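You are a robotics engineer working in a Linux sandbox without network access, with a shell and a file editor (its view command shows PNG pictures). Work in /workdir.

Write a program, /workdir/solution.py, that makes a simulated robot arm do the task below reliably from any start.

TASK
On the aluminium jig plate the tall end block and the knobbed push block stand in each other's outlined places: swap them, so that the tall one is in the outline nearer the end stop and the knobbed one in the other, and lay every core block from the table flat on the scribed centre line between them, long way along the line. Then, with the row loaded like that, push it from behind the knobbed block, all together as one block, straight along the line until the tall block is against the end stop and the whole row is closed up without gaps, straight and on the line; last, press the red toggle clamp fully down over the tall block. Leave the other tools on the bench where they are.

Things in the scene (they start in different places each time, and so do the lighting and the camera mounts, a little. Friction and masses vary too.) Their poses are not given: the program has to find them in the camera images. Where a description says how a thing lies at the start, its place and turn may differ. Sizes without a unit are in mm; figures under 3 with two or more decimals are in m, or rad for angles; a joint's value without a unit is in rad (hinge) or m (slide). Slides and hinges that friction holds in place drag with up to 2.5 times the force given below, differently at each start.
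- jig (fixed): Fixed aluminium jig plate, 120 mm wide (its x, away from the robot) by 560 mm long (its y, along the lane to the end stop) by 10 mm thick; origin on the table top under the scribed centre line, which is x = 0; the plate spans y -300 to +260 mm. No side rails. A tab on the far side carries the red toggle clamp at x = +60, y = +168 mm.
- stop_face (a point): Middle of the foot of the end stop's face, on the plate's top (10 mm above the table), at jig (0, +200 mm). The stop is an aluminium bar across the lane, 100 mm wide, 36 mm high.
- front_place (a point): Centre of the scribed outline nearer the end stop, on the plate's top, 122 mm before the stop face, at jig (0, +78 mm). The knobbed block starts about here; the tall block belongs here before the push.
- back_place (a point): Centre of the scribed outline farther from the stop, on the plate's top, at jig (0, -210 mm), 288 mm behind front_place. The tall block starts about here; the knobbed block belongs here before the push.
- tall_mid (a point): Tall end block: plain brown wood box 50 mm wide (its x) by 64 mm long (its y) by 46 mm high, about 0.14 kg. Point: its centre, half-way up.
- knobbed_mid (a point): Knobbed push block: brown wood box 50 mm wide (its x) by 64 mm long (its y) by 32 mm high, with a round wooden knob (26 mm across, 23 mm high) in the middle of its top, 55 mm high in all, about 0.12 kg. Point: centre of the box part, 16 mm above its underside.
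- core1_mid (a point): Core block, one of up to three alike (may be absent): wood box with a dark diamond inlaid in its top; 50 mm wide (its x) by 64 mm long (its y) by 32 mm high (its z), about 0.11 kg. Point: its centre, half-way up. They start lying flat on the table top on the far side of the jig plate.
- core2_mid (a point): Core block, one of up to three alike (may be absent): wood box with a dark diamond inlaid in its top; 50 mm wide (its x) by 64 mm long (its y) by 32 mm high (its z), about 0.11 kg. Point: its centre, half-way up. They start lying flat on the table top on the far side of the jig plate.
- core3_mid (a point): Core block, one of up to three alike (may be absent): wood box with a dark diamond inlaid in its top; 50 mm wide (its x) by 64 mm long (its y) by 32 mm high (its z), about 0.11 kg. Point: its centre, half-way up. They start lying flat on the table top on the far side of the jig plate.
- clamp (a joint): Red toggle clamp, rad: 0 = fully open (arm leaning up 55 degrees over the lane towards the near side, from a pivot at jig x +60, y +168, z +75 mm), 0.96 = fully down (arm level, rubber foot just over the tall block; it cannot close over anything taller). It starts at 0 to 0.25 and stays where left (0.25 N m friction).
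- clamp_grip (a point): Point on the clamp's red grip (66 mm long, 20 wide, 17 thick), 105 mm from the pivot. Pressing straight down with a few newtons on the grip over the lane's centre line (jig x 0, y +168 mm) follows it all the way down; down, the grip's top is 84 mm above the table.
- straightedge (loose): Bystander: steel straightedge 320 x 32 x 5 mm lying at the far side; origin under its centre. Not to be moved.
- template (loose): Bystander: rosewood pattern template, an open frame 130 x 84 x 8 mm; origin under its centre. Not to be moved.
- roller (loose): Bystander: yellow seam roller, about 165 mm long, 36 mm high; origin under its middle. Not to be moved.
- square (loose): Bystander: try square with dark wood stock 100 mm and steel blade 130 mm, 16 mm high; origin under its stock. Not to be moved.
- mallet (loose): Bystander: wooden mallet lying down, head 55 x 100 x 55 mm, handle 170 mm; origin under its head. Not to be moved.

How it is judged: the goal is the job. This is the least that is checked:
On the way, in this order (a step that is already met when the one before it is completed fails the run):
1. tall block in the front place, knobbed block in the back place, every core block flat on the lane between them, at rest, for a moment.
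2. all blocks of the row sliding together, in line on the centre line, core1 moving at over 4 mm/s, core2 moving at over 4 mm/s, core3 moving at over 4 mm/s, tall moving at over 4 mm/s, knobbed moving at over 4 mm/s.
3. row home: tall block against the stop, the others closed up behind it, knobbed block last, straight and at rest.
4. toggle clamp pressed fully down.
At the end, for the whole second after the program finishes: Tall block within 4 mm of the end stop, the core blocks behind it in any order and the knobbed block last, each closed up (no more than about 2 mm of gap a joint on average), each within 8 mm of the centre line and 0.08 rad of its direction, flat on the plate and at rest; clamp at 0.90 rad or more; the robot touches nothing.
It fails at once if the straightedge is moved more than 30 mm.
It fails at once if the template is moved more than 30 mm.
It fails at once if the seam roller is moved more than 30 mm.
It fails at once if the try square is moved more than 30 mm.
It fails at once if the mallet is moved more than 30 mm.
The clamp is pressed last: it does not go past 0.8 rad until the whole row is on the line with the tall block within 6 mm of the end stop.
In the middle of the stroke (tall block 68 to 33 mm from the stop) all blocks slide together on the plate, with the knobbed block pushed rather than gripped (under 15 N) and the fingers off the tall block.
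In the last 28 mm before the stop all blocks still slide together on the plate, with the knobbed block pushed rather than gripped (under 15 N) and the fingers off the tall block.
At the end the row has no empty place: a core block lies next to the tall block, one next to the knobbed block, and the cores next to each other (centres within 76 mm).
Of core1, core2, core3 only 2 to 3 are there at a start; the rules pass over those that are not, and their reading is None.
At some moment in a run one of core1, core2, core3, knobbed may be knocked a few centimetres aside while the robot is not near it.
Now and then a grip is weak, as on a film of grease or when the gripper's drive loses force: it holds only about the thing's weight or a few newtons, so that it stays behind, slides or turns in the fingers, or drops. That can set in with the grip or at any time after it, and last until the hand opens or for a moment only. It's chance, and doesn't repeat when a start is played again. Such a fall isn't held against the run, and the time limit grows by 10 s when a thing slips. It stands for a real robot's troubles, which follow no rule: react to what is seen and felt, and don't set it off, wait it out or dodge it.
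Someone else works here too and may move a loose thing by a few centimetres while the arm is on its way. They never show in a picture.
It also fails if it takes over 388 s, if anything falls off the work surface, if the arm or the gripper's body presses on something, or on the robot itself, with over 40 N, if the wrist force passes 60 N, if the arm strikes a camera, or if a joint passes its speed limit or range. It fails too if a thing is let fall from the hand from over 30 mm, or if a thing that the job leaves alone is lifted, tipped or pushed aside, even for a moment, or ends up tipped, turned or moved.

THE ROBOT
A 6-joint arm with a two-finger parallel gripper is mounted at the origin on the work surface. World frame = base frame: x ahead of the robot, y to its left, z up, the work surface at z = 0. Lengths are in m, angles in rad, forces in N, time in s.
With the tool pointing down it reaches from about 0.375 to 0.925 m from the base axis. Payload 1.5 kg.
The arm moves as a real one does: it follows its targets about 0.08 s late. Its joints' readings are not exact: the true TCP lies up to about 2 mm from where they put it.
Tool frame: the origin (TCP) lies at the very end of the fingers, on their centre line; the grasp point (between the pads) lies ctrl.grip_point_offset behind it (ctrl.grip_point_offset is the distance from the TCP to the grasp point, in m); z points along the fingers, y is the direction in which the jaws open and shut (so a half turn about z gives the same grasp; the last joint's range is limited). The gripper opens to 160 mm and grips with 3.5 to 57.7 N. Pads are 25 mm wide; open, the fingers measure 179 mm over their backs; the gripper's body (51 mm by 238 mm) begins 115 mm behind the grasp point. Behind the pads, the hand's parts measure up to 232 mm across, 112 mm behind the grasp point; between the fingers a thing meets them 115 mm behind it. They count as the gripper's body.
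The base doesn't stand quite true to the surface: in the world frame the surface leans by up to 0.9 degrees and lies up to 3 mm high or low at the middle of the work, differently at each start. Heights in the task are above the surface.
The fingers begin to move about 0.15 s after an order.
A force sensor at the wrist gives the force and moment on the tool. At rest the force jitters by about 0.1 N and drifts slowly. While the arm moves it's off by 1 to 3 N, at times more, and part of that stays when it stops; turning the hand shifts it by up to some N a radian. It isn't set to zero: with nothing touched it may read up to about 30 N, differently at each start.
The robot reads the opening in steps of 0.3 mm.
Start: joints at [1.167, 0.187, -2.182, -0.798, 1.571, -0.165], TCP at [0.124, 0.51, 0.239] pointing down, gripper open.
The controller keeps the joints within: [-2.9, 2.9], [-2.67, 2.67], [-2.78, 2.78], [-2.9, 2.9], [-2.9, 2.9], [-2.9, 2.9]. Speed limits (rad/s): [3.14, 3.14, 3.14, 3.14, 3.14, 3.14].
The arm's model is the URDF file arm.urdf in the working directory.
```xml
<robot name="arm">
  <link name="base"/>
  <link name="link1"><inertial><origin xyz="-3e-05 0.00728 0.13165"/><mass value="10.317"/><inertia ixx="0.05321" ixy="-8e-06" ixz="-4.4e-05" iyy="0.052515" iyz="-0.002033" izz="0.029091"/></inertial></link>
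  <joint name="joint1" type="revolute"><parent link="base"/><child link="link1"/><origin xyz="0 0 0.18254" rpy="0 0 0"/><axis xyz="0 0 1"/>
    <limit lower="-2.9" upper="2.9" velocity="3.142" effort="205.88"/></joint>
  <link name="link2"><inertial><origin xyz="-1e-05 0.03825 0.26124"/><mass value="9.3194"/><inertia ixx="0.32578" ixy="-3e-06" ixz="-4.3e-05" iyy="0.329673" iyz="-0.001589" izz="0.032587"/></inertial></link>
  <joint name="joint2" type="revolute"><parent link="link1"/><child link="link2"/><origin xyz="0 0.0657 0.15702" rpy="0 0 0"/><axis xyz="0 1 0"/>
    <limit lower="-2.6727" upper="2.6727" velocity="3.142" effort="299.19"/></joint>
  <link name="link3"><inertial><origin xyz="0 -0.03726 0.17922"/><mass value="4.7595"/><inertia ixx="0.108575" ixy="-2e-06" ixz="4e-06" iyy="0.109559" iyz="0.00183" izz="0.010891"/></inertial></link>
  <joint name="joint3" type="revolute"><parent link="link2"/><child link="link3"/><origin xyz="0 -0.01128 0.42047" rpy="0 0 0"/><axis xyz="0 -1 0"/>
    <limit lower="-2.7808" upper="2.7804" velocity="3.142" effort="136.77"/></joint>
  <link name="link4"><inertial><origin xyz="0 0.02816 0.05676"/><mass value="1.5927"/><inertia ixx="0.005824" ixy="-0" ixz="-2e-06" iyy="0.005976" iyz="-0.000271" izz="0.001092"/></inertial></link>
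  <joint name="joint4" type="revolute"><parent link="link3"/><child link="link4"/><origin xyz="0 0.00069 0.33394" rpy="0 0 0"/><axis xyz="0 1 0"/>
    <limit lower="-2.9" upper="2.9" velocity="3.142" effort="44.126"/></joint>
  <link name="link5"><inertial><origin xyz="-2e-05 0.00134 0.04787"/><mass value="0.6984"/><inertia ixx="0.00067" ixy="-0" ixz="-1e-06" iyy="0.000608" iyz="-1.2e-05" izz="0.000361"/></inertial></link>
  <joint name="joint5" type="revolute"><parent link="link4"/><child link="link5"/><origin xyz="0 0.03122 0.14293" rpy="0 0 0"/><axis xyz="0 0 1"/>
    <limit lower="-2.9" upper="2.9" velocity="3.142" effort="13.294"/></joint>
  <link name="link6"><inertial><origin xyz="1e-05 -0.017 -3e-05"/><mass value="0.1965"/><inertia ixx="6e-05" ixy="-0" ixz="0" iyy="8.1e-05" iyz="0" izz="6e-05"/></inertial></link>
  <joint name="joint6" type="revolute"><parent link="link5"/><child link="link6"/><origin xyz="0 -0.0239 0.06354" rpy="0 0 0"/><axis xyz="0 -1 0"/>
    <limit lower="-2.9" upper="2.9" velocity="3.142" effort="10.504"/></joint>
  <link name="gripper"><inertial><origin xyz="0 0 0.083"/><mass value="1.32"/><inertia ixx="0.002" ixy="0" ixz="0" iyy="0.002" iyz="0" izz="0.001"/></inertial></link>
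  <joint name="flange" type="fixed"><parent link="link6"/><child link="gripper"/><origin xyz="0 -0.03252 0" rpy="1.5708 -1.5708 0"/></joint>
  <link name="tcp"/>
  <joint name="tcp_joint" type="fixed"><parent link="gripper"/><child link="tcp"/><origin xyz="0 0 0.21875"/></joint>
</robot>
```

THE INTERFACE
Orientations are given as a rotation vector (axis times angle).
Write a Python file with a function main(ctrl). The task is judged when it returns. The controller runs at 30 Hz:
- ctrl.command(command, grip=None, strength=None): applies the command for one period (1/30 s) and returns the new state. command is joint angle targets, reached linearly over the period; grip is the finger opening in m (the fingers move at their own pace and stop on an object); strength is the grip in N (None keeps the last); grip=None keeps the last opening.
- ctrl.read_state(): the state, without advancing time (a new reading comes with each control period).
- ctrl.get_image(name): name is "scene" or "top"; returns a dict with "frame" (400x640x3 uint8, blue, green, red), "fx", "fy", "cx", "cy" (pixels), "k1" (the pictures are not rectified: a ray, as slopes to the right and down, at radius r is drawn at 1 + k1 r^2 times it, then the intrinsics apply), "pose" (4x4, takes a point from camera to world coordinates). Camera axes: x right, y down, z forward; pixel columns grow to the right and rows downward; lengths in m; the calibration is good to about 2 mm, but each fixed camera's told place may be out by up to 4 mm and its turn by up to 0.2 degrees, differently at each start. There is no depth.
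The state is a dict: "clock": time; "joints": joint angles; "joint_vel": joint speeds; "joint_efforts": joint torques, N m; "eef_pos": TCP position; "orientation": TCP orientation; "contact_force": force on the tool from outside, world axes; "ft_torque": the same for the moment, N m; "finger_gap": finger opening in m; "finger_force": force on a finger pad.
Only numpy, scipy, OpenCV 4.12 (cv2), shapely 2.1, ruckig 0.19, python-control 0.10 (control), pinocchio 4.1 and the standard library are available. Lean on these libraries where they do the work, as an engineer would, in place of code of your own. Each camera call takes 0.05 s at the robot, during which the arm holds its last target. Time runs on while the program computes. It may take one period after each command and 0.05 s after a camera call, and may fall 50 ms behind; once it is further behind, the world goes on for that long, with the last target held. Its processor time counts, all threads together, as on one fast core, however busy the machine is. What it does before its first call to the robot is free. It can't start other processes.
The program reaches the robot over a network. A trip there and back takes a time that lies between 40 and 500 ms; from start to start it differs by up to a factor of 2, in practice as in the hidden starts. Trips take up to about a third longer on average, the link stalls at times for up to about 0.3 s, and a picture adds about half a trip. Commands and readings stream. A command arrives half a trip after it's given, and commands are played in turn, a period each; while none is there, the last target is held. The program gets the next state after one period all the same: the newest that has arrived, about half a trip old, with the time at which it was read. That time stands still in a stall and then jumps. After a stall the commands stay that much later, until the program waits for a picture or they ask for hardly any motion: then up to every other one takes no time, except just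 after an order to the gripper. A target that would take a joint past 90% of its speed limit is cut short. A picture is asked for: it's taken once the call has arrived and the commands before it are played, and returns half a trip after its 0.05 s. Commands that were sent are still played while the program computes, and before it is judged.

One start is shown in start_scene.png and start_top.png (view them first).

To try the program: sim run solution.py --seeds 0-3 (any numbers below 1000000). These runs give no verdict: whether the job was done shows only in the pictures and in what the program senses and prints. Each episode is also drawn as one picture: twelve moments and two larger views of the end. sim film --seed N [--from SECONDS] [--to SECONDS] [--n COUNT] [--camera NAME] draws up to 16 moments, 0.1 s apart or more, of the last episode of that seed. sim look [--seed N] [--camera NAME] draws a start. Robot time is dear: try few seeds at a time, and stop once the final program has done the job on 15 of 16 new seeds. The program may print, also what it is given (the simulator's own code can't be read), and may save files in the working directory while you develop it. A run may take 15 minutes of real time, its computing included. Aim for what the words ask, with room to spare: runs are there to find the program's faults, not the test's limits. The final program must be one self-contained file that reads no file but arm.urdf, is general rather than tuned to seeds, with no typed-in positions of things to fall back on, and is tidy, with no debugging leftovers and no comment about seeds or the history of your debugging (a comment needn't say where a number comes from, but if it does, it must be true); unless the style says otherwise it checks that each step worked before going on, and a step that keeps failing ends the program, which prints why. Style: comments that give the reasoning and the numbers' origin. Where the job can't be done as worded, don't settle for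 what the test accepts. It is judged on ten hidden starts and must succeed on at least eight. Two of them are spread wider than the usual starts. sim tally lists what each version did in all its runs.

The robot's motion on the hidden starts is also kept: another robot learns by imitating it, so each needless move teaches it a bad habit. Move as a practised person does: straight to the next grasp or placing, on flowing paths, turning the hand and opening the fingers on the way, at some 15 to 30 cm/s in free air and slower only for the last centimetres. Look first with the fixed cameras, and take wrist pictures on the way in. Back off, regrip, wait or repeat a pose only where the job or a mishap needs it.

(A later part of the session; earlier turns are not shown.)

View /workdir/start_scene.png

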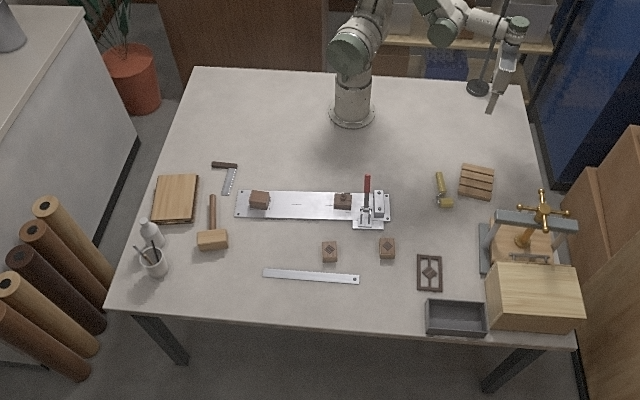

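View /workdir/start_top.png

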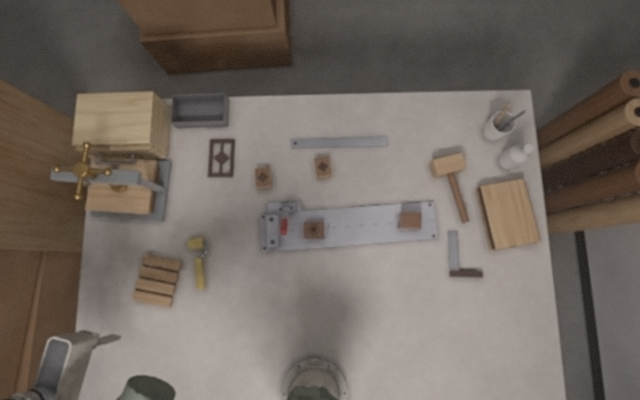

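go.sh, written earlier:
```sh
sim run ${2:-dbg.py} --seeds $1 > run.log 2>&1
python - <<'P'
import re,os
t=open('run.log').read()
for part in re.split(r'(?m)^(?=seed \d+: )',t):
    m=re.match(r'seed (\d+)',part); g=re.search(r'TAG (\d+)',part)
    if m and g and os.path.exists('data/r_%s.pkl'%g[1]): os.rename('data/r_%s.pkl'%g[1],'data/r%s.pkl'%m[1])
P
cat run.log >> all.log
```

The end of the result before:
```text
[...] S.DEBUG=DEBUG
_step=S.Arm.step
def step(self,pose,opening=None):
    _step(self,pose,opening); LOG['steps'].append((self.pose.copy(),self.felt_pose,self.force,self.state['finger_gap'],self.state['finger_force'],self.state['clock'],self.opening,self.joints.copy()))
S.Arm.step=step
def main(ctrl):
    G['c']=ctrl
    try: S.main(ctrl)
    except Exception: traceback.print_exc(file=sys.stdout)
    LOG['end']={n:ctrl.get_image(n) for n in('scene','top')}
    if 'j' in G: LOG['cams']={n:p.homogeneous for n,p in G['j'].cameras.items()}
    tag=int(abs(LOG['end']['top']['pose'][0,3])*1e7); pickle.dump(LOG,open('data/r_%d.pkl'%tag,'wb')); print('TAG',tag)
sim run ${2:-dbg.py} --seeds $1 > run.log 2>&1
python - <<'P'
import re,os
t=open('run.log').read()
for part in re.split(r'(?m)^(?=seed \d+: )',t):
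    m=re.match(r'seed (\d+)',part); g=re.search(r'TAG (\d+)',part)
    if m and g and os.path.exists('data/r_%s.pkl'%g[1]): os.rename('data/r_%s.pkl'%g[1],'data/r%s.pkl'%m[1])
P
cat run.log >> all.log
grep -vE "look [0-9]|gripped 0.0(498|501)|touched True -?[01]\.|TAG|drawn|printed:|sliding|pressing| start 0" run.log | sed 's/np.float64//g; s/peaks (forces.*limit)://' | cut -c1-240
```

```bash
cd /workdir && bash go.sh 106; grep -E "look [0-9]" run.log | cut -c1-260 | tail -14
```

```text
    43.7 look 9 t[ 1.  77.5 -9. ] k[   0.9 -212.    16.3] c[   0.  -144.1   27.9] c[1.7 5.7 4.2] c[  0.9 -68.2   3.5]  Kz 0.0 +- 0.9 0.04/1.0 0.06/1.0 0.05/1.0 0.04/1.0 0.05/1.0 Kx 1.1 +- 1.1 Ky -0.1 +- 1.4
    51.9 look 10 t[  2.9 110.9 -26.4] k[  0.3 -80.   11.9] c[  -0.7  -15.2 -144.2] c[ 53.4  21.7 168.8] c[  2.4  45.4 313.9]  0.08/1.0 0.06/1.0 0.12/1.0 0.13/1.0
    54.4 look 11 t[  2.8 111.2  -6.8] k[ -0.3 -79.4  12.4] c[  -0.6  -14.8 -114.8] c[ 53.6  21.3 192.3] c[  1.   49.3 -33.9]  0.09/1.0 0.05/0.9 0.07/1.0 0.16/1.0 0.21/1.0
    60.8 look 12 t[  1.9 111.5 -19.5] k[   1.4 -210.     5.1] c[  -0.6  -14.8 -114.8]? c[ 53.6  21.1 176.7] c[  1.2  49.7 -47.4]  Kz -0.1 +- 0.8 0.08/0.7 0.06/1.0 0.06/1.0 0.06/0.7 Kx 0.8 +- 1.1 Ky 0.4 +- 1.2
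    66.8 look 13 t[  2.2 111.8 -20. ] k[   1.3 -210.6    9.6] c[ -0.4 -15.  -78.9] c[ 111.1   -7.3 1566.4] c[  0.6  49.3 -44.6]  Kz -0.0 +- 0.8 0.09/1.0 0.05/1.0 0.04/1.0 0.04/1.0 0.06/0.9 Kx -0.3 +- 1.1 Ky -2.9 +- 1.5
    70.1 look 14 t[  2.2 112.1 -20.9] k[   1.4 -210.4   15.1] c[ -0.1 -15.3 -58.9] c[ 111.    -7.3 1563.7]  0.08/1.0 0.05/0.7 0.04/1.0 0.04/1.0
    74.0 look 15 t[  2.2 112.2 -23.2] k[   1.3 -210.5   12.9] c[ -0.1 -15.3 -41. ] c[ 111.1   -7.  1564.9] c[   0.3 -139.9   13.9]  Kz -0.2 +- 0.9 0.09/0.9 0.06/1.0 0.06/1.0 0.04/1.0 0.07/1.0 Kx 0.4 +- 1.1 Ky 1.7 +- 1.2
    79.0 look 16 t[ 1.  79.8  6. ] k[   1.3 -210.7   14.1] c[  0.1 -15.4 -30.9] c[ 111.    -7.1 1561.1] c[   0.3 -140.2   25.5]  Kz -0.0 +- 0.8 0.04/1.0 0.06/1.0 0.04/0.9 0.04/1.0 0.06/1.0 Kx -0.1 +- 1.1 Ky -1.9 +- 1.2
    81.6 look 17 t[ 1.  79.6  8.2] k[   1.4 -210.7   15.8] c[ 111.1   -7.1 1559.2] c[   0.6 -140.2   28.2]  0.03/1.0 0.06/1.0 0.05/1.0 0.06/0.7
    85.3 look 18 t[ 1.  79.6  8.2]? k[   1.3 -210.6   16.3] c[  0. -66.   0.]? c[ 110.9   -7.  1563.8] c[   0.6 -140.2   28.2]?  Kz -0.1 +- 0.8 0.05/1.0 0.06/1.0
    88.7 look 19 t[ 1.1 79.7 11.1] k[   1.3 -210.7   18.5] c[  1.  -67.   -4.7] c[   0.5 -140.1   33.9]  0.03/1.0 0.05/1.0 0.06/0.8 0.05/1.0 Kx -0.5 +- 1.0 Ky 0.5 +- 1.2
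    92.3 look 20 t[ 1.  79.7 12.5] k[   1.3 -210.8   17.7] c[  1.3 -66.5   0.4] c[-0.3  4.9  0.1] c[   0.7 -139.9   39.2]  Kz 10.0 +- 0.8 0.04/1.0 0.08/1.0 0.05/1.0 0.05/1.0 0.07/1.0 Kx -2.6 +- 1.0 Ky 0.0 +- 1.4
    99.3 look 21 t[  1. 168.   0.]? k[  1.1 -88.1   3.5] c[ 1.4 40.   7.3] c[ -0.4 104.4  -4.4] c[  0.5 -24.5   4.1]  0.06/1.0 0.05/1.0 0.08/1.0 0.05/1.0
    104.1 look 22 t[ -3.1 169.5  31.4] k[  0.8 -88.2   6.2] c[ 1.5 40.1 11.1] c[ -0.6 104.7  -4.1] c[  0.5 -24.5   9.4]  0.12/0.4 0.05/1.0 0.05/1.0 0.05/1.0 0.05/1.0
```

```bash
cd /workdir && cat run.log | cut -c1-250 | tail -70
```

```text
seed 106: ran (106.14 s, 1.96 s of it while the program computed)
  peaks (forces smoothed over 0.04 s; joint_speed as a share of its limit): {'wrist_N': 34.34, 'joint_speed': 0.61}; upsets: ['core2 knocked at 45.1 s']
  printed:
    1.1 start 0 t[  -6.4 -209.7   97.5] k[  7.1  74.4 161.3] c[ 167.6  -70.9 1475.3] c[ 161.8   80.7 1089.8] c[  150.8  -199.3 -1468. ] 
    4.5 look 1 t[  -6.3 -209.5   95.7] k[  7.4  74.8 147.6] c[ 167.8  -70.7 1485.1] c[ 162.    80.8 1093.2] c[  150.8  -199.  -1471.8]  0.06/1.0 0.05/0.9 0.05/1.0 0.05/1.0 0.05/1.0
    5.9 gripped 0.0501 11.9675 0.018
    8.4 touched True 0.0
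    10.3 look 2 t[  -6.2 -209.6   99.3] k[-106.1  -88.5    8.2] c[ 167.8  -70.8 1482.2] c[ 162.    80.8 1096.9] c[  150.8  -199.2 -1472.4]  Kz 0.0 +- 1.2 0.06/0.9 0.08/1.0 0.05/1.0 0.05/1.0 0.06/1.0 Kx -3.1 +- 2.8 Ky -1.6 +- 1.3
    11.8 gripped 0.0501 11.9567 0.018
    14.5 touched True 0.1
    16.8 look 3 t[ 0.9 77.7 -1.5] k[-106.3  -88.4   11.7] c[ 167.8  -70.8 1481. ] c[ 162.    80.9 1097.5] c[  150.8  -199.2 -1472.3]  Kz 0.1 +- 1.2 0.04/1.0 0.07/0.9 0.05/1.0 0.05/1.0 0.06/1.0 Kx -0.1 +- 1.4 Ky 0.3 +- 1.2
    18.4 gripped 0.0501 11.9744 0.018
    20.7 touched True -0.2
    23.3 look 4 t[ 0.9 77.5 -3.7] k[   0. -210.    0.]? c[ 167.8  -70.8 1480.1] c[ 162.    80.9 1097.6] c[  150.8  -199.1 -1472.8]  Kz -0.2 +- 1.0 0.04/1.0 0.05/1.0 0.05/1.0 0.06/1.0
    24.6 gripped 0.0498 11.9912 0.0173
    27.0 touched True -0.1
    29.4 look 5 t[ 0.9 77.5 -3.9] k[   0. -210.    0.]? c[ 167.6  -70.6 1484.7] c[ 162.    80.9 1098.3] c[  0. -66.   0.]?  Kz -0.1 +- 1.0 0.04/1.0 0.06/1.0 0.05/1.0
    30.8 gripped 0.0501 11.9709 0.018
    32.6 look 6 t[ 0.9 77.5 -5.4] k[   0.4 -211.9    8.9] c[ 162.    80.9 1098.9] c[  1.3 -68.6   5.2]  0.03/1.0 0.04/0.7 0.05/1.0 0.04/1.0 Kx 0.2 +- 1.3 Ky 1.6 +- 1.2 Kx -0.4 +- 1.1 Ky 2.5 +- 2.8
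    34.2 touched True -0.2
    36.6 look 7 t[ 0.9 77.5 -5.4]? k[   0.8 -212.3    6.4] c[  -0.3 -144.4   31.2] c[ 162.    80.8 1097.5] c[  1.3 -68.6   5.2]?  Kz -0.2 +- 1.0 0.06/1.0 0.06/1.0 0.06/0.9 Kx -0.8 +- 1.1 Ky -4.3 +- 1.8
    37.9 gripped 0.0498 11.9924 0.018
    39.6 look 8 t[ 1.  77.5 -5.3] k[   0.8 -212.4   10.8] c[  -0.4 -144.2   28.8] c[  0.6 -68.5   0.9]  0.03/1.0 0.05/1.0 0.06/1.0 0.06/0.9
    41.0 touched True 0.0
    43.7 look 9 t[ 1.  77.5 -9. ] k[   0.9 -212.    16.3] c[   0.  -144.1   27.9] c[1.7 5.7 4.2] c[  0.9 -68.2   3.5]  Kz 0.0 +- 0.9 0.04/1.0 0.06/1.0 0.05/1.0 0.04/1.0 0.05/1.0 Kx 1.1 +- 1.1 Ky -0.1 +- 1.4
    46.8 sliding [ 0.1 -1.2  1.3]
    48.8 stopped False 0.0061 [ 0.1 -1.2  1.9]
       relocate 2 [('c[  21.4   30.  -279.5]?', np.float64(0.18), np.float64(0.08), np.float64(0.58)), ('c[   16.     26.7 -1268.2]?', np.float64(0.19), np.float64(0.3), np.float64(0.59)), ('c[ 20.4  21.9 377.4]?', np.float64(0.18), np.float64(0.14),
       relocate 2 [('c[  25.5  -21.7 1281.3]?', np.float64(0.38), np.float64(-0.75), np.float64(0.57)), ('c[  12.    -0.8 -504.2]?', np.float64(0.12), np.float64(-0.13), np.float64(0.58))]
       relocate 1 [('c[ 56.   21.7 174.6]?', np.float64(0.09), np.float64(0.38), np.float64(0.57)), ('c[   59.5    20.3 -1044. ]?', np.float64(0.19), np.float64(0.49), np.float64(0.57)), ('c[  25.2  -21.3 1275.2]?', np.float64(0.38), np.float64(-0.68
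    core block: found 104 mm from where it should be
    51.9 look 10 t[  2.9 110.9 -26.4] k[  0.3 -80.   11.9] c[  -0.7  -15.2 -144.2] c[ 53.4  21.7 168.8] c[  2.4  45.4 313.9]  0.08/1.0 0.06/1.0 0.12/1.0 0.13/1.0
    only 0 of 5 blocks are home; loading the rest again
       relocate 2 [('c[  -0.3   -1.2 -253.4]?', np.float64(0.18), np.float64(0.28), np.float64(0.58)), ('c[ -2.8   4.1 676.3]?', np.float64(0.26), np.float64(-0.18), np.float64(0.59)), ('c[   2.9   29.3 -217.6]?', np.float64(0.2), np.float64(0.18), n
       relocate 2 [('c[  0.8  50.2 -47.7]?', np.float64(0.08), np.float64(0.24), np.float64(0.59)), ('c[    8.3    55.4 -1558.7]?', np.float64(0.13), np.float64(0.14), np.float64(0.59)), ('c[ 1.3 71.3 51.7]?', np.float64(0.1), np.float64(0.24), np.fl
    54.4 look 11 t[  2.8 111.2  -6.8] k[ -0.3 -79.4  12.4] c[  -0.6  -14.8 -114.8] c[ 53.6  21.3 192.3] c[  1.   49.3 -33.9]  0.09/1.0 0.05/0.9 0.07/1.0 0.16/1.0 0.21/1.0
    55.8 gripped 0.0501 11.9652 0.018
    58.1 touched True -0.1
    60.8 look 12 t[  1.9 111.5 -19.5] k[   1.4 -210.     5.1] c[  -0.6  -14.8 -114.8]? c[ 53.6  21.1 176.7] c[  1.2  49.7 -47.4]  Kz -0.1 +- 0.8 0.08/0.7 0.06/1.0 0.06/1.0 0.06/0.7 Kx 0.8 +- 1.1 Ky 0.4 +- 1.2
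    62.1 gripped 0.0641 11.9184 0.0138
    64.7 touched True -0.0
    66.8 look 13 t[  2.2 111.8 -20. ] k[   1.3 -210.6    9.6] c[ -0.4 -15.  -78.9] c[ 111.1   -7.3 1566.4] c[  0.6  49.3 -44.6]  Kz -0.0 +- 0.8 0.09/1.0 0.05/1.0 0.04/1.0 0.04/1.0 0.06/0.9 Kx -0.3 +- 1.1 Ky -2.9 +- 1.5
    68.2 gripped 0.0505 11.8256 0.018
    70.1 look 14 t[  2.2 112.1 -20.9] k[   1.4 -210.4   15.1] c[ -0.1 -15.3 -58.9] c[ 111.    -7.3 1563.7]  0.08/1.0 0.05/0.7 0.04/1.0 0.04/1.0
    71.7 touched True -0.2
    74.0 look 15 t[  2.2 112.2 -23.2] k[   1.3 -210.5   12.9] c[ -0.1 -15.3 -41. ] c[ 111.1   -7.  1564.9] c[   0.3 -139.9   13.9]  Kz -0.2 +- 0.9 0.09/0.9 0.06/1.0 0.06/1.0 0.04/1.0 0.07/1.0 Kx 0.4 +- 1.1 Ky 1.7 +- 1.2
    75.5 gripped 0.0501 11.9158 0.0178
    77.2 touched True -0.0
    79.0 look 16 t[ 1.  79.8  6. ] k[   1.3 -210.7   14.1] c[  0.1 -15.4 -30.9] c[ 111.    -7.1 1561.1] c[   0.3 -140.2   25.5]  Kz -0.0 +- 0.8 0.04/1.0 0.06/1.0 0.04/0.9 0.04/1.0 0.06/1.0 Kx -0.1 +- 1.1 Ky -1.9 +- 1.2
    80.5 gripped 0.0501 11.9277 0.018
    81.6 look 17 t[ 1.  79.6  8.2] k[   1.4 -210.7   15.8] c[ 111.1   -7.1 1559.2] c[   0.6 -140.2   28.2]  0.03/1.0 0.06/1.0 0.05/1.0 0.06/0.7
    83.0 touched True -0.1
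    85.3 look 18 t[ 1.  79.6  8.2]? k[   1.3 -210.6   16.3] c[  0. -66.   0.]? c[ 110.9   -7.  1563.8] c[   0.6 -140.2   28.2]?  Kz -0.1 +- 0.8 0.05/1.0 0.06/1.0
    86.7 gripped 0.0501 11.9613 0.018
    88.7 look 19 t[ 1.1 79.7 11.1] k[   1.3 -210.7   18.5] c[  1.  -67.   -4.7] c[   0.5 -140.1   33.9]  0.03/1.0 0.05/1.0 0.06/0.8 0.05/1.0 Kx -0.5 +- 1.0 Ky 0.5 +- 1.2
    89.7 touched True 10.0
    92.3 look 20 t[ 1.  79.7 12.5] k[   1.3 -210.8   17.7] c[  1.3 -66.5   0.4] c[-0.3  4.9  0.1] c[   0.7 -139.9   39.2]  Kz 10.0 +- 0.8 0.04/1.0 0.08/1.0 0.05/1.0 0.05/1.0 0.07/1.0 Kx -2.6 +- 1.0 Ky 0.0 +- 1.4
    95.5 sliding [ 0.4 -2.5 -0.1]
    96.6 stopped True -0.0001 [ 0.3 -5.8 -0.6]
    99.3 look 21 t[  1. 168.   0.]? k[  1.1 -88.1   3.5] c[ 1.4 40.   7.3] c[ -0.4 104.4  -4.4] c[  0.5 -24.5   4.1]  0.06/1.0 0.05/1.0 0.08/1.0 0.05/1.0
    101.1 pressing [ 2.2 -0.   2.2]
    102.6 pressed True 0.0817 [-7.7 -2.1 14.2]
    104.1 look 22 t[ -3.1 169.5  31.4] k[  0.8 -88.2   6.2] c[ 1.5 40.1 11.1] c[ -0.6 104.7  -4.1] c[  0.5 -24.5   9.4]  0.12/0.4 0.05/1.0 0.05/1.0 0.05/1.0 0.05/1.0
    104.1 clamp 0.94
    done: the row is home and clamped
    TAG 3532279
seed 106 drawn, picture: /workdir/pics/film_143_106.png
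1 run
```

View /workdir/pics/film_143_106.png

```bash
cd /workdir && python dev/pl.py 106 85 92
```

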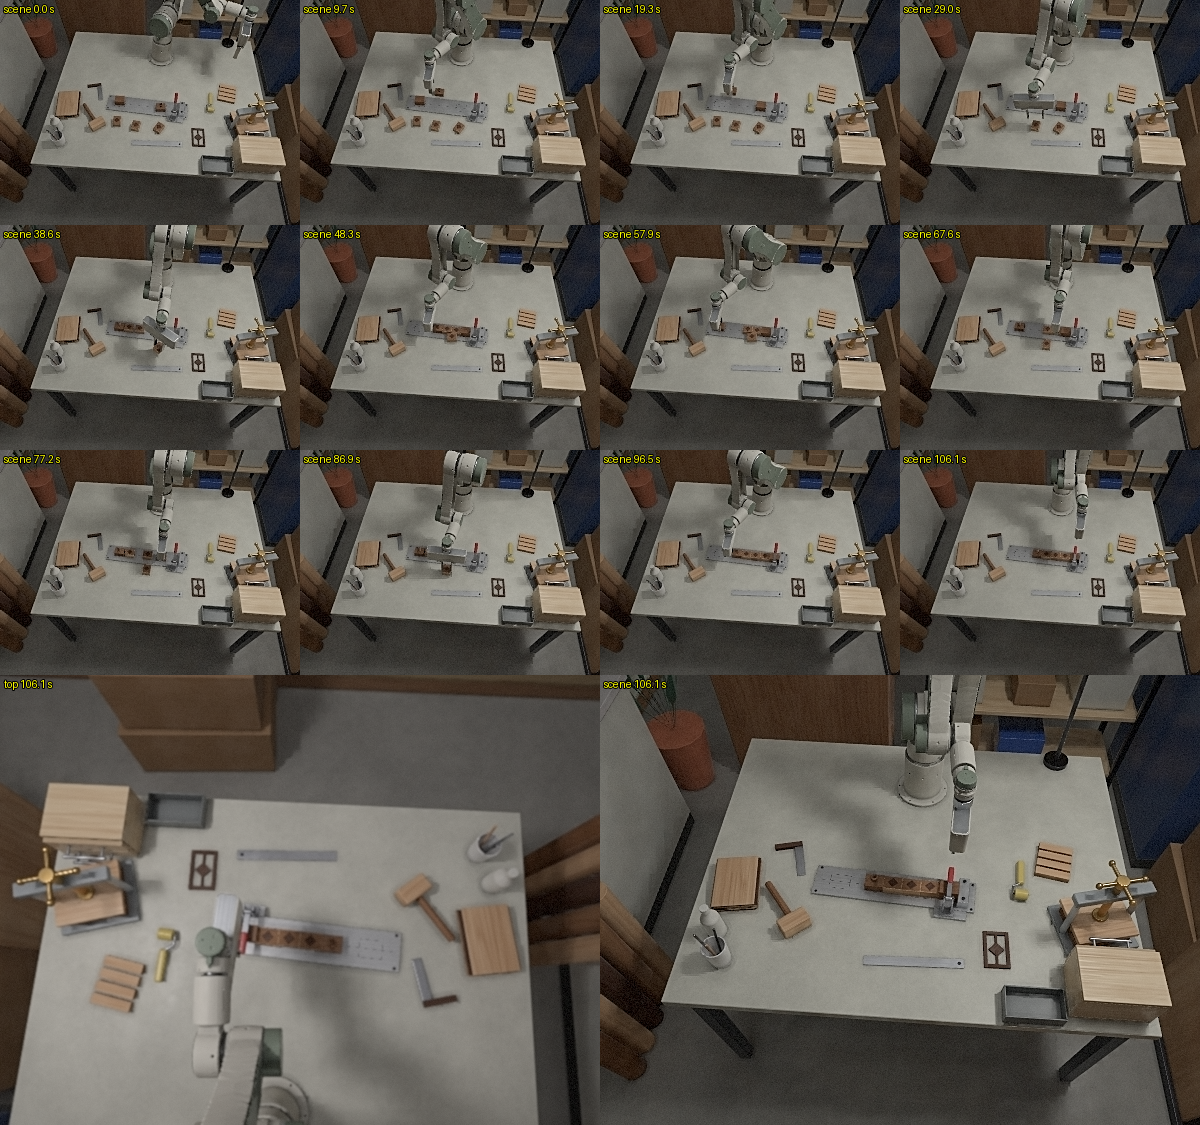

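View /workdir/pics/a.png

```bash
cd /workdir && python - <<'P'
import pickle,numpy as np
np.set_printoptions(precision=1,suppress=True,linewidth=200)
L=pickle.load(open('data/r106.pkl','rb'))
for s in L['steps']:
    if 86.5<s[5]<90.2: print('%.2f'%s[5],s[0][:3]*1000,s[1][:3]*1000,s[2],'%.1f %.1f'%(s[3]*1000,s[4]))
P
```

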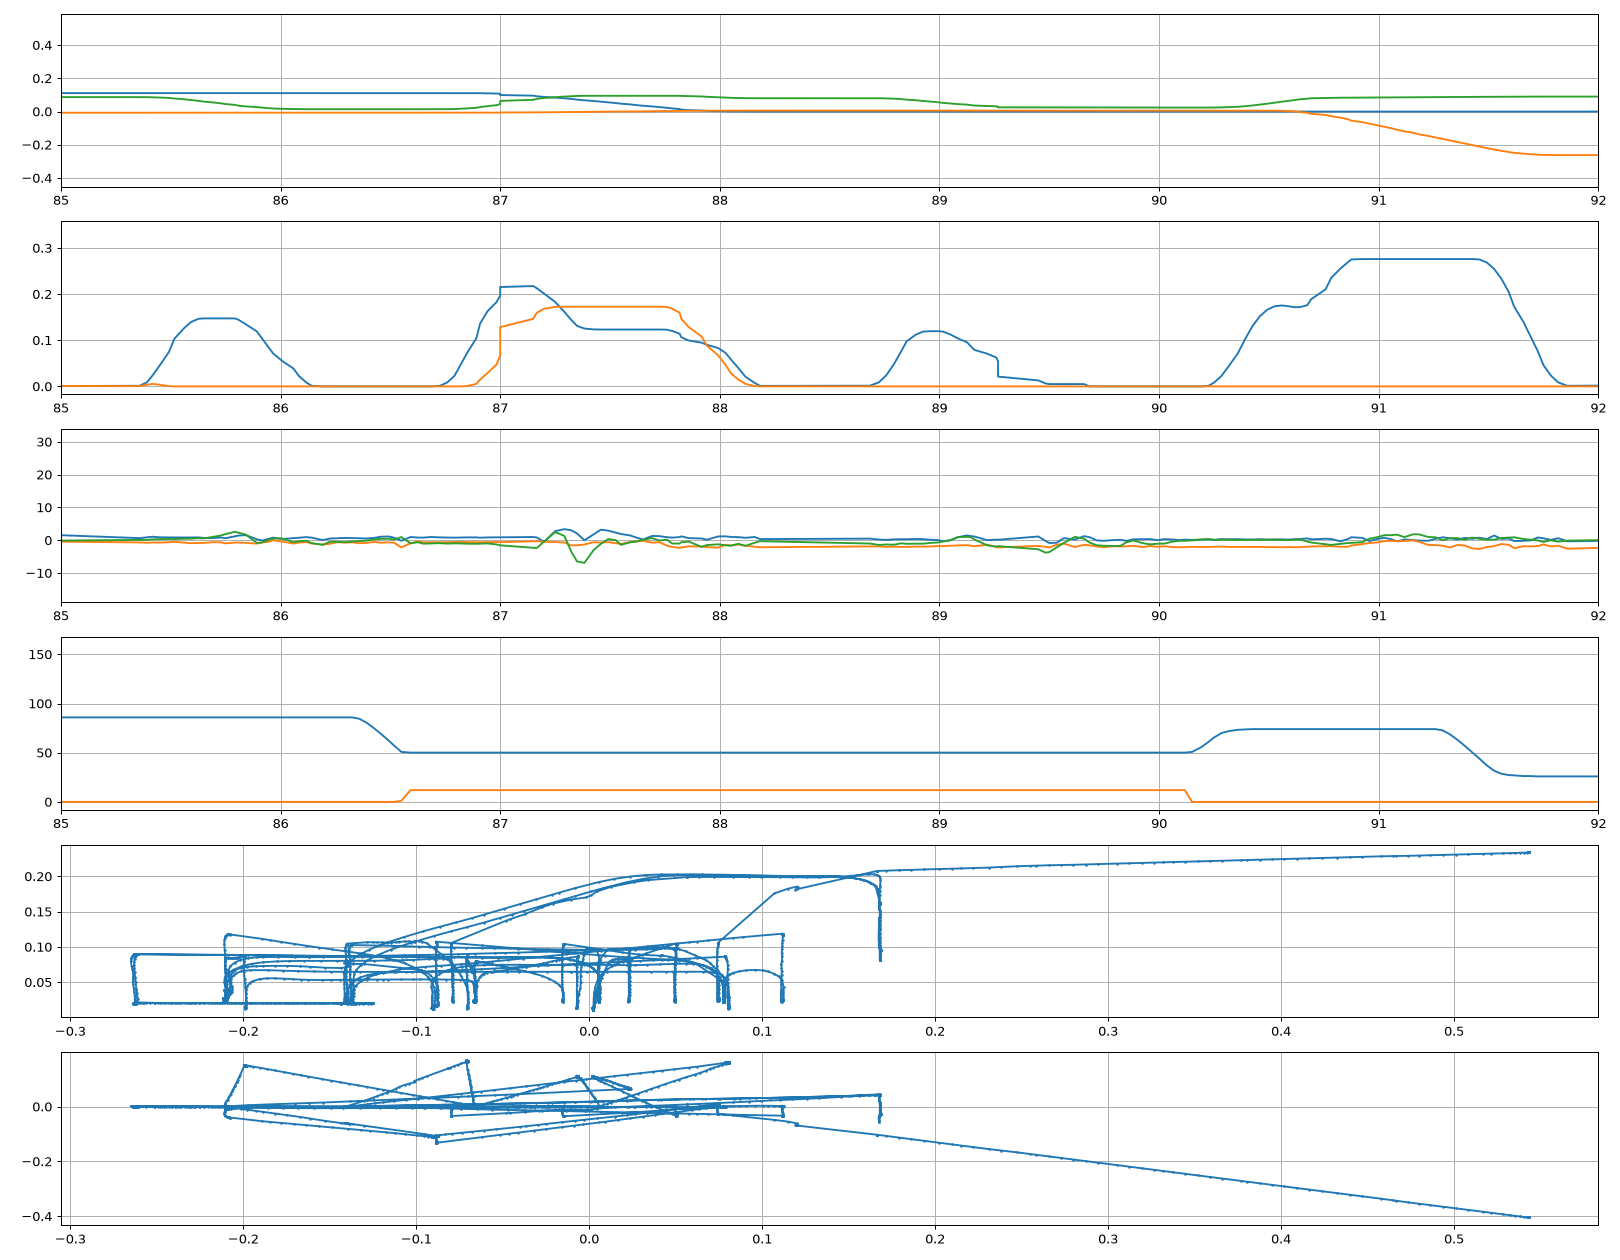

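```text
86.52 [110.9  -7.   14. ] [111.1  -7.3  14.1] [ 1.9 -2.6  1.5] 57.3 0.0
86.55 [110.9  -7.   14. ] [111.2  -7.2  14.2] [ 0.9 -4.1  2.2] 50.8 1.2
86.59 [110.9  -7.   14. ] [111.2  -7.2  14.2] [ 2.1 -2.8  0.4] 50.1 12.0
86.62 [110.9  -7.   14. ] [111.1  -7.1  14.2] [ 1.9 -2.3  0.7] 50.1 12.0
86.65 [110.9  -7.   14. ] [111.1  -7.1  14.2] [ 1.9 -2.5  0.2] 50.1 12.0
86.68 [110.9  -7.   14. ] [111.2  -7.1  14.2] [ 2.1 -2.5  0.3] 50.1 12.0
86.72 [110.9  -7.   14. ] [111.1  -7.   14.2] [ 2.  -2.5  0.4] 50.1 12.0
86.76 [110.9  -7.   14.3] [111.1  -7.   14.2] [ 1.9 -2.5  0.2] 50.1 12.0
86.79 [110.9  -7.   15.1] [111.1  -7.   14.2] [ 1.9 -2.5  0.3] 50.1 12.0
86.82 [110.9  -7.   16.6] [111.1  -7.   14.2] [ 1.9 -2.4  0.3] 50.1 12.0
86.85 [110.8  -7.   19. ] [111.1  -7.   14.2] [ 2.  -2.5  0.2] 50.1 12.0
86.89 [110.7  -6.9  22.5] [111.1  -7.   14.2] [ 2.  -2.5  0.2] 50.1 12.0
86.91 [110.4  -6.9  27. ] [111.1  -7.   14.2] [ 1.9 -2.5  0.2] 50.1 12.0
86.94 [109.7  -6.8  32.4] [111.1  -7.   14.2] [ 2.  -2.5  0.3] 50.1 12.0
86.98 [108.6  -6.7  38.4] [111.1  -7.   14.2] [ 2.  -2.4 -0. ] 50.1 12.0
87.00 [107.   -6.5  44.8] [111.1  -7.   14.3] [ 2.  -2.5 -0.3] 50.1 12.0
87.00 [104.9  -6.3  51.2] [111.1  -7.   14.3] [ 2.  -2.5 -0.3] 50.1 12.0
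87.00 [102.3  -6.   57.8] [111.1  -7.   14.3] [ 2.  -2.5 -0.3] 50.1 12.0
87.00 [99.3 -5.6 64.2] [111.1  -7.   14.3] [ 2.  -2.5 -0.3] 50.1 12.0
87.15 [95.8 -5.2 70.6] [109.7  -6.8  19.8] [ 2.1 -2.2 -1. ] 50.1 12.0
87.17 [92.1 -4.8 76.6] [109.6  -6.7  21.5] [ 1.9 -2.2 -1.1] 50.1 12.0
87.20 [88.1 -4.4 82. ] [110.2  -6.7  25.5] [ 0.6 -2.4  0.9] 50.1 12.0
87.25 [84.  -3.9 86.5] [113.2  -6.9  30.6] [ 3.9 -2.4  3.8] 50.1 12.0
87.29 [79.9 -3.4 90. ] [113.5  -7.2  31.2] [ 4.5 -2.6  2.6] 50.1 12.0
87.33 [75.8 -3.  92.4] [110.7  -7.1  30.1] [ 4.1 -3.5 -2.4] 50.1 12.0
87.35 [71.8 -2.5 93.9] [107.7  -6.7  30.2] [ 3.2 -3.4 -5.2] 50.1 12.0
87.38 [67.7 -2.  94.7] [104.4  -6.   33.5] [ 1.1 -3.2 -5.6] 50.1 12.0
87.42 [63.6 -1.6 95. ] [103.2  -5.   42. ] [ 2.9 -2.5 -1.7] 50.1 12.0
87.46 [59.5 -1.1 95. ] [102.9  -4.9  50.2] [ 4.3 -2.6  0.2] 50.1 12.0
87.49 [55.4 -0.6 95. ] [101.6  -5.   58.3] [ 4.  -2.5  1.6] 50.1 12.0
87.53 [51.3 -0.2 95. ] [99.3 -4.8 65.8] [ 3.4 -2.8  1.3] 50.1 12.0
87.55 [47.3  0.3 95. ] [97.  -4.5 71. ] [ 3.  -3.  -0.1] 50.1 12.0
87.59 [43.2  0.8 95. ] [92.4 -3.9 79. ] [ 2.6 -2.5  0.6] 50.1 11.9
87.62 [39.1  1.2 95. ] [89.5 -3.5 83.3] [ 2.  -2.3  0.9] 50.1 11.9
87.65 [35.   1.7 95. ] [85.7 -3.  88.5] [ 1.3 -2.   1.4] 50.1 11.9
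87.69 [30.9  2.2 95. ] [80.9 -2.5 93.5] [ 2.4 -2.7  1.9] 50.1 11.9
87.72 [26.8  2.6 95. ] [76.9 -2.  96.1] [ 2.3 -2.5  1.2] 50.1 11.9
87.76 [22.8  3.1 95. ] [72.6 -1.5 97.4] [ 2.  -3.5  1.4] 50.1 11.9
87.78 [18.8  3.6 95. ] [69.3 -1.1 97.8] [ 1.9 -3.9  0.3] 50.1 11.9
87.82 [15.   4.  94.7] [64.8 -0.6 97.7] [ 2.1 -4.2  0.3] 50.1 11.9
87.83 [11.6  4.4 94. ] [63.7 -0.5 97.6] [ 2.3 -4.1  0.7] 50.1 11.9
87.86 [ 8.5  4.7 92.7] [59.2 -0.  97.1] [ 1.7 -3.7  0.9] 50.1 11.9
87.92 [ 6.   5.  90.9] [51.3  0.9 96.2] [ 1.6 -3.8 -0.7] 50.1 11.9
87.94 [ 3.9  5.3 88.8] [48.1  1.2 95.9] [ 1.2 -4.  -0.2] 50.1 11.9
87.99 [ 2.3  5.4 86.5] [42.   1.9 95.8] [ 2.2 -4.2  0. ] 50.1 11.9
88.03 [ 1.2  5.6 84.3] [38.   2.3 95.8] [ 2.3 -3.3 -0.3] 50.1 11.9
88.05 [ 0.5  5.6 82.5] [35.   2.7 95.8] [ 2.1 -3.5 -0.4] 50.1 11.9
88.08 [ 0.1  5.7 81.2] [31.   3.1 95.9] [ 2.  -3.2  0.2] 50.1 11.9
88.12 [ 0.   5.7 80.5] [27.   3.6 95.9] [ 1.8 -3.6 -0.4] 50.1 11.9
88.16 [ 0.   5.7 80.3] [22.   4.1 95.9] [ 2.1 -3.9  0.5] 50.1 11.9
88.18 [ 0.   5.7 80.2] [19.1  4.4 95.9] [ 1.4 -4.   1. ] 50.1 11.9
88.68 [ 0.   5.7 80.2] [ 0.6  6.  81.1] [ 1.6 -3.8  0.3] 50.1 12.0
88.72 [ 0.   5.7 79.9] [ 0.4  5.9 81. ] [ 1.3 -3.8 -0.2] 50.1 12.0
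88.76 [ 0.   5.7 79.1] [ 0.4  5.9 81. ] [ 1.2 -3.9 -0. ] 50.1 12.0
88.79 [ 0.   5.7 77.5] [ 0.5  5.8 81.1] [ 1.4 -3.8 -0.1] 50.1 12.0
88.83 [ 0.   5.7 75. ] [ 0.6  5.7 81.1] [ 1.4 -3.9  0.3] 50.1 12.0
88.85 [ 0.   5.7 71.7] [ 0.6  5.7 81.1] [ 1.4 -3.9  0.2] 50.1 12.0
88.89 [ 0.   5.7 68. ] [ 0.5  5.7 81. ] [ 1.5 -3.8  0.2] 50.1 12.0
88.92 [ 0.   5.7 64. ] [ 0.4  5.7 80.9] [ 1.4 -3.8  0.2] 50.1 12.0
88.96 [ 0.   5.7 60.1] [ 0.5  5.6 80.8] [ 1.2 -3.8  0.5] 50.1 12.0
88.99 [ 0.   5.7 56.1] [ 0.8  5.5 80.6] [ 1.1 -3.7  0.6] 50.1 12.0
89.02 [ 0.   5.7 52.1] [ 1.2  5.5 80.2] [ 0.8 -3.7  0.9] 50.1 12.0
89.05 [ 0.   5.7 48.4] [ 1.8  5.4 79.2] [ 1.1 -3.6  1.3] 50.1 12.0
89.08 [ 0.   5.7 44.9] [ 2.4  5.3 77.3] [ 2.  -3.5  2.2] 50.1 12.0
89.12 [ 0.   5.7 41.7] [ 2.6  5.1 73.3] [ 2.6 -3.4  2.3] 50.1 12.0
89.14 [ 0.   5.7 38.8] [ 2.4  5.1 71.2] [ 2.4 -3.5  2.2] 50.1 12.0
89.16 [ 0.   5.7 36.1] [ 2.2  5.1 69. ] [ 2.2 -3.7  1.5] 50.1 12.0
89.22 [ 0.   5.7 33.8] [ 1.2  5.2 60.9] [ 1.1 -3.3 -0.2] 50.1 12.0
89.26 [ 0.   5.7 31.7] [ 0.6  5.3 55.3] [ 1.3 -4.  -0.7] 50.1 12.0
89.27 [ 0.   5.7 29.9] [ 0.5  5.3 54.2] [ 1.2 -4.1 -0.5] 50.1 12.0
89.27 [ 0.   5.7 28.3] [ 0.5  5.3 54.2] [ 1.2 -4.1 -0.5] 50.1 12.0
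89.27 [ 0.   5.7 27.1] [ 0.5  5.3 54.2] [ 1.2 -4.1 -0.5] 50.1 12.0
89.27 [ 0.   5.7 26.1] [ 0.5  5.3 54.2] [ 1.2 -4.1 -0.5] 50.1 12.0
89.27 [ 0.   5.7 25.4] [ 0.5  5.3 54.2] [ 1.2 -4.1 -0.5] 50.1 12.0
89.45 [ 0.   5.7 24.9] [-1.6  5.5 34.5] [ 2.2 -3.6 -1.5] 50.1 12.0
89.48 [ 0.   5.7 24.7] [-2.4  5.5 32.9] [ 0.9 -3.9 -2.5] 50.1 12.0
89.50 [ 0.   5.7 24.6] [-2.6  5.5 32.7] [ 0.3 -4.1 -2.3] 50.1 12.0
89.53 [ 0.   5.7 24.4] [-2.   5.6 33.4] [ 0.3 -3.3 -0.9] 50.1 12.0
89.57 [ 0.   5.7 24.2] [-0.6  5.6 34.6] [ 1.7 -2.9  0.5] 50.1 12.0
89.62 [ 0.   5.7 24.1] [ 1.5  4.9 35.7] [ 1.3 -4.   2.3] 50.1 12.0
89.66 [ 0.   5.7 23.9] [ 2.3  4.8 34.3] [ 2.3 -3.3  1.7] 50.1 12.0
89.68 [ 0.   5.7 23.9] [ 2.   4.8 32.6] [ 2.  -3.5  0.6] 50.1 12.0
89.72 [ 0.   5.7 23.9] [ 1.1  4.9 30.1] [ 1.  -3.8 -0.3] 50.1 12.0
89.75 [ 0.   5.7 23.9] [ 0.2  5.1 27.8] [ 0.9 -4.  -0.4] 50.1 12.0
89.79 [ 0.   5.7 23.9] [-0.5  5.2 25.7] [ 1.2 -3.7 -0.5] 50.1 12.0
89.83 [ 0.   5.7 23.9] [-0.7  5.3 24.8] [ 1.2 -3.8 -0.4] 50.1 12.0
89.85 [ 0.   5.7 23.9] [-0.7  5.3 24.3] [ 0.9 -3.7  0.6] 50.1 12.0
89.88 [ 0.   5.7 23.9] [-0.3  5.3 24.4] [ 1.4 -3.6  1.2] 50.1 12.0
89.92 [ 0.   5.7 23.9] [ 0.1  5.3 24.4] [ 1.4 -4.   0.4] 50.1 12.0
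89.96 [ 0.   5.7 23.9] [ 0.1  5.4 24.4] [ 1.4 -3.7  0. ] 50.1 12.0
89.99 [ 0.   5.7 23.9] [ 0.2  5.4 24.4] [ 1.1 -3.9  0.2] 50.1 12.0
90.03 [ 0.   5.7 23.9] [ 0.3  5.5 24.4] [ 1.4 -3.7  0.3] 50.1 12.0
90.06 [ 0.   5.7 23.9] [ 0.3  5.5 24.3] [ 1.3 -4.   0.8] 50.1 12.0
90.09 [ 0.   5.7 23.9] [ 0.3  5.5 24.3] [ 1.1 -4.   1.1] 50.1 12.0
90.12 [ 0.   5.7 23.9] [ 0.4  5.5 24.3] [ 1.3 -4.   1.1] 50.1 12.0
90.15 [ 0.   5.7 23.9] [ 0.4  5.5 24.3] [ 1.2 -3.9  1.2] 50.8 0.0
90.19 [ 0.   5.7 23.9] [ 0.5  5.5 24.4] [ 1.3 -4.   1.5] 55.6 0.0
```

```bash
cd /workdir && python - <<'P'
import re
t=open('all.log').read()
seen={}
for part in re.split(r'(?m)^(?=seed \d+: )',t):
    m=re.match(r'seed (\d+): (.*)',part)
    if not m: continue
    u=re.search(r"upsets: (\[.*\])",part)
    seen.setdefault(int(m[1]),[]).append((m[2][:18],u[1] if u else ''))
for k in sorted(seen): print(k,seen[k][-1],len(seen[k]))
P
sim tally | tail -40
```

```text
0 ('ran (47.65 s, 0.68', '') 2
1 ('ran (50.12 s, 0.57', "['core2 knocked at 42.4 s']") 1
2 ('ran (51.53 s, 0.75', "['core2 was moved 19 mm at 21.9 s']") 1
3 ('ran (69.25 s, 0.59', "['core1 was moved 25 mm at 3.5 s', 'knobbed knocked at 34.5 s']") 1
4 ('ran (63.23 s, 1.69', '') 2
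5 ('ran (48.86 s, 0.57', '') 1
6 ('ran (53.45 s, 0.74', "['core1 knocked at 20.4 s']") 3
7 ('ran (61.9 s, 0.49 ', "['core3 knocked at 37.3 s']") 1
8 ('ran (57.06 s, 0.34', "['core2 was moved 16 mm at 6.0 s', 'knobbed knocked at 21.2 s']") 1
9 ('ran (77.58 s, 1.18', "['core1 was moved 22 mm at 10.2 s', 'knobbed knocked at 53.4 s']") 1
11 ('ran (59.45 s, 0.56', "['knobbed knocked at 24.0 s']") 1
16 ('ran (52.71 s, 0.64', "['core2 was moved 20 mm at 4.5 s']") 1
18 ('ran (52.37 s, 0.65', "['core1 was moved 35 mm at 4.7 s', 'core2 knocked at 9.4 s']") 1
24 ('ran (61.76 s, 0.38', "['core1 was moved 35 mm at 21.1 s', 'core2 knocked at 30.7 s']") 1
25 ('ran (64.96 s, 0.69', '') 1
26 ('ran (54.12 s, 0.51', '') 1
27 ('ran (64.26 s, 0.72', "['core1 was moved 32 mm at 5.3 s']") 1
28 ('ran (54.73 s, 0.52', "['core2 knocked at 33.1 s']") 1
29 ('ran (68.68 s, 0.86', "['core2 knocked at 35.4 s']") 1
31 ('ran (64.98 s, 1.12', "['core1 was moved 18 mm at 5.1 s', 'knobbed knocked at 44.4 s']") 1
51 ('ran (56.15 s, 0.79', '') 1
52 ('ran (60.85 s, 0.74', "['core1 knocked at 20.8 s']") 1
66 ('ran (62.23 s, 1.27', "['core2 was moved 17 mm at 6.0 s']") 2
75 ('ran (50.83 s, 0.57', "['core1 was moved 33 mm at 4.0 s']") 1
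80 ('ran (62.66 s, 0.65', "['core1 was moved 27 mm at 8.9 s']") 1
81 ('ran (54.89 s, 1.01', '') 1
99 ('ran (66.09 s, 1.49', "['core1 was moved 22 mm at 4.1 s', 'core3 knocked at 31.8 s']") 1
100 ('ran (63.33 s, 0.88', "['knobbed knocked at 9.9 s']") 1
101 ('ran (64.78 s, 0.75', "['core1 knocked at 35.4 s']") 1
102 ('ran (60.29 s, 0.87', "['core1 was moved 26 mm at 4.3 s', 'core3 knocked at 10.8 s']") 1
103 ('ran (58.94 s, 1.07', "['core1 was moved 18 mm at 4.8 s', 'core2 knocked at 30.3 s']") 1
104 ('ran (59.54 s, 0.99', "['core1 knocked at 31.4 s']") 1
105 ('ran (60.63 s, 1.1 ', "['core1 was moved 29 mm at 4.5 s', 'core2 knocked at 31.1 s']") 1
106 ('ran (106.14 s, 1.9', "['core2 knocked at 45.1 s']") 2
version 1, grab.py: 2 runs, on seeds 0-1; peak wrist force 0 N, highest fall 0 mm, largest shift of a thing to be left alone 0 mm
version 2, grab.py: 100 runs, on seeds 0-99; peak wrist force 0 N, highest fall 0 mm, largest shift of a thing to be left alone 0 mm
version 3, exp1.py: 1 runs, on seeds 0; peak wrist force 44 N, highest fall 0 mm, largest shift of a thing to be left alone 0 mm
version 4, dbg.py: 40 runs, on seeds 0-9,11,16,18,24-29,31,51-52,66,75,80-81,99-106; peak wrist force 46 N, highest fall 5 mm, largest shift of a thing to be left alone 0 mm
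The program as it stands hasn't run.
```

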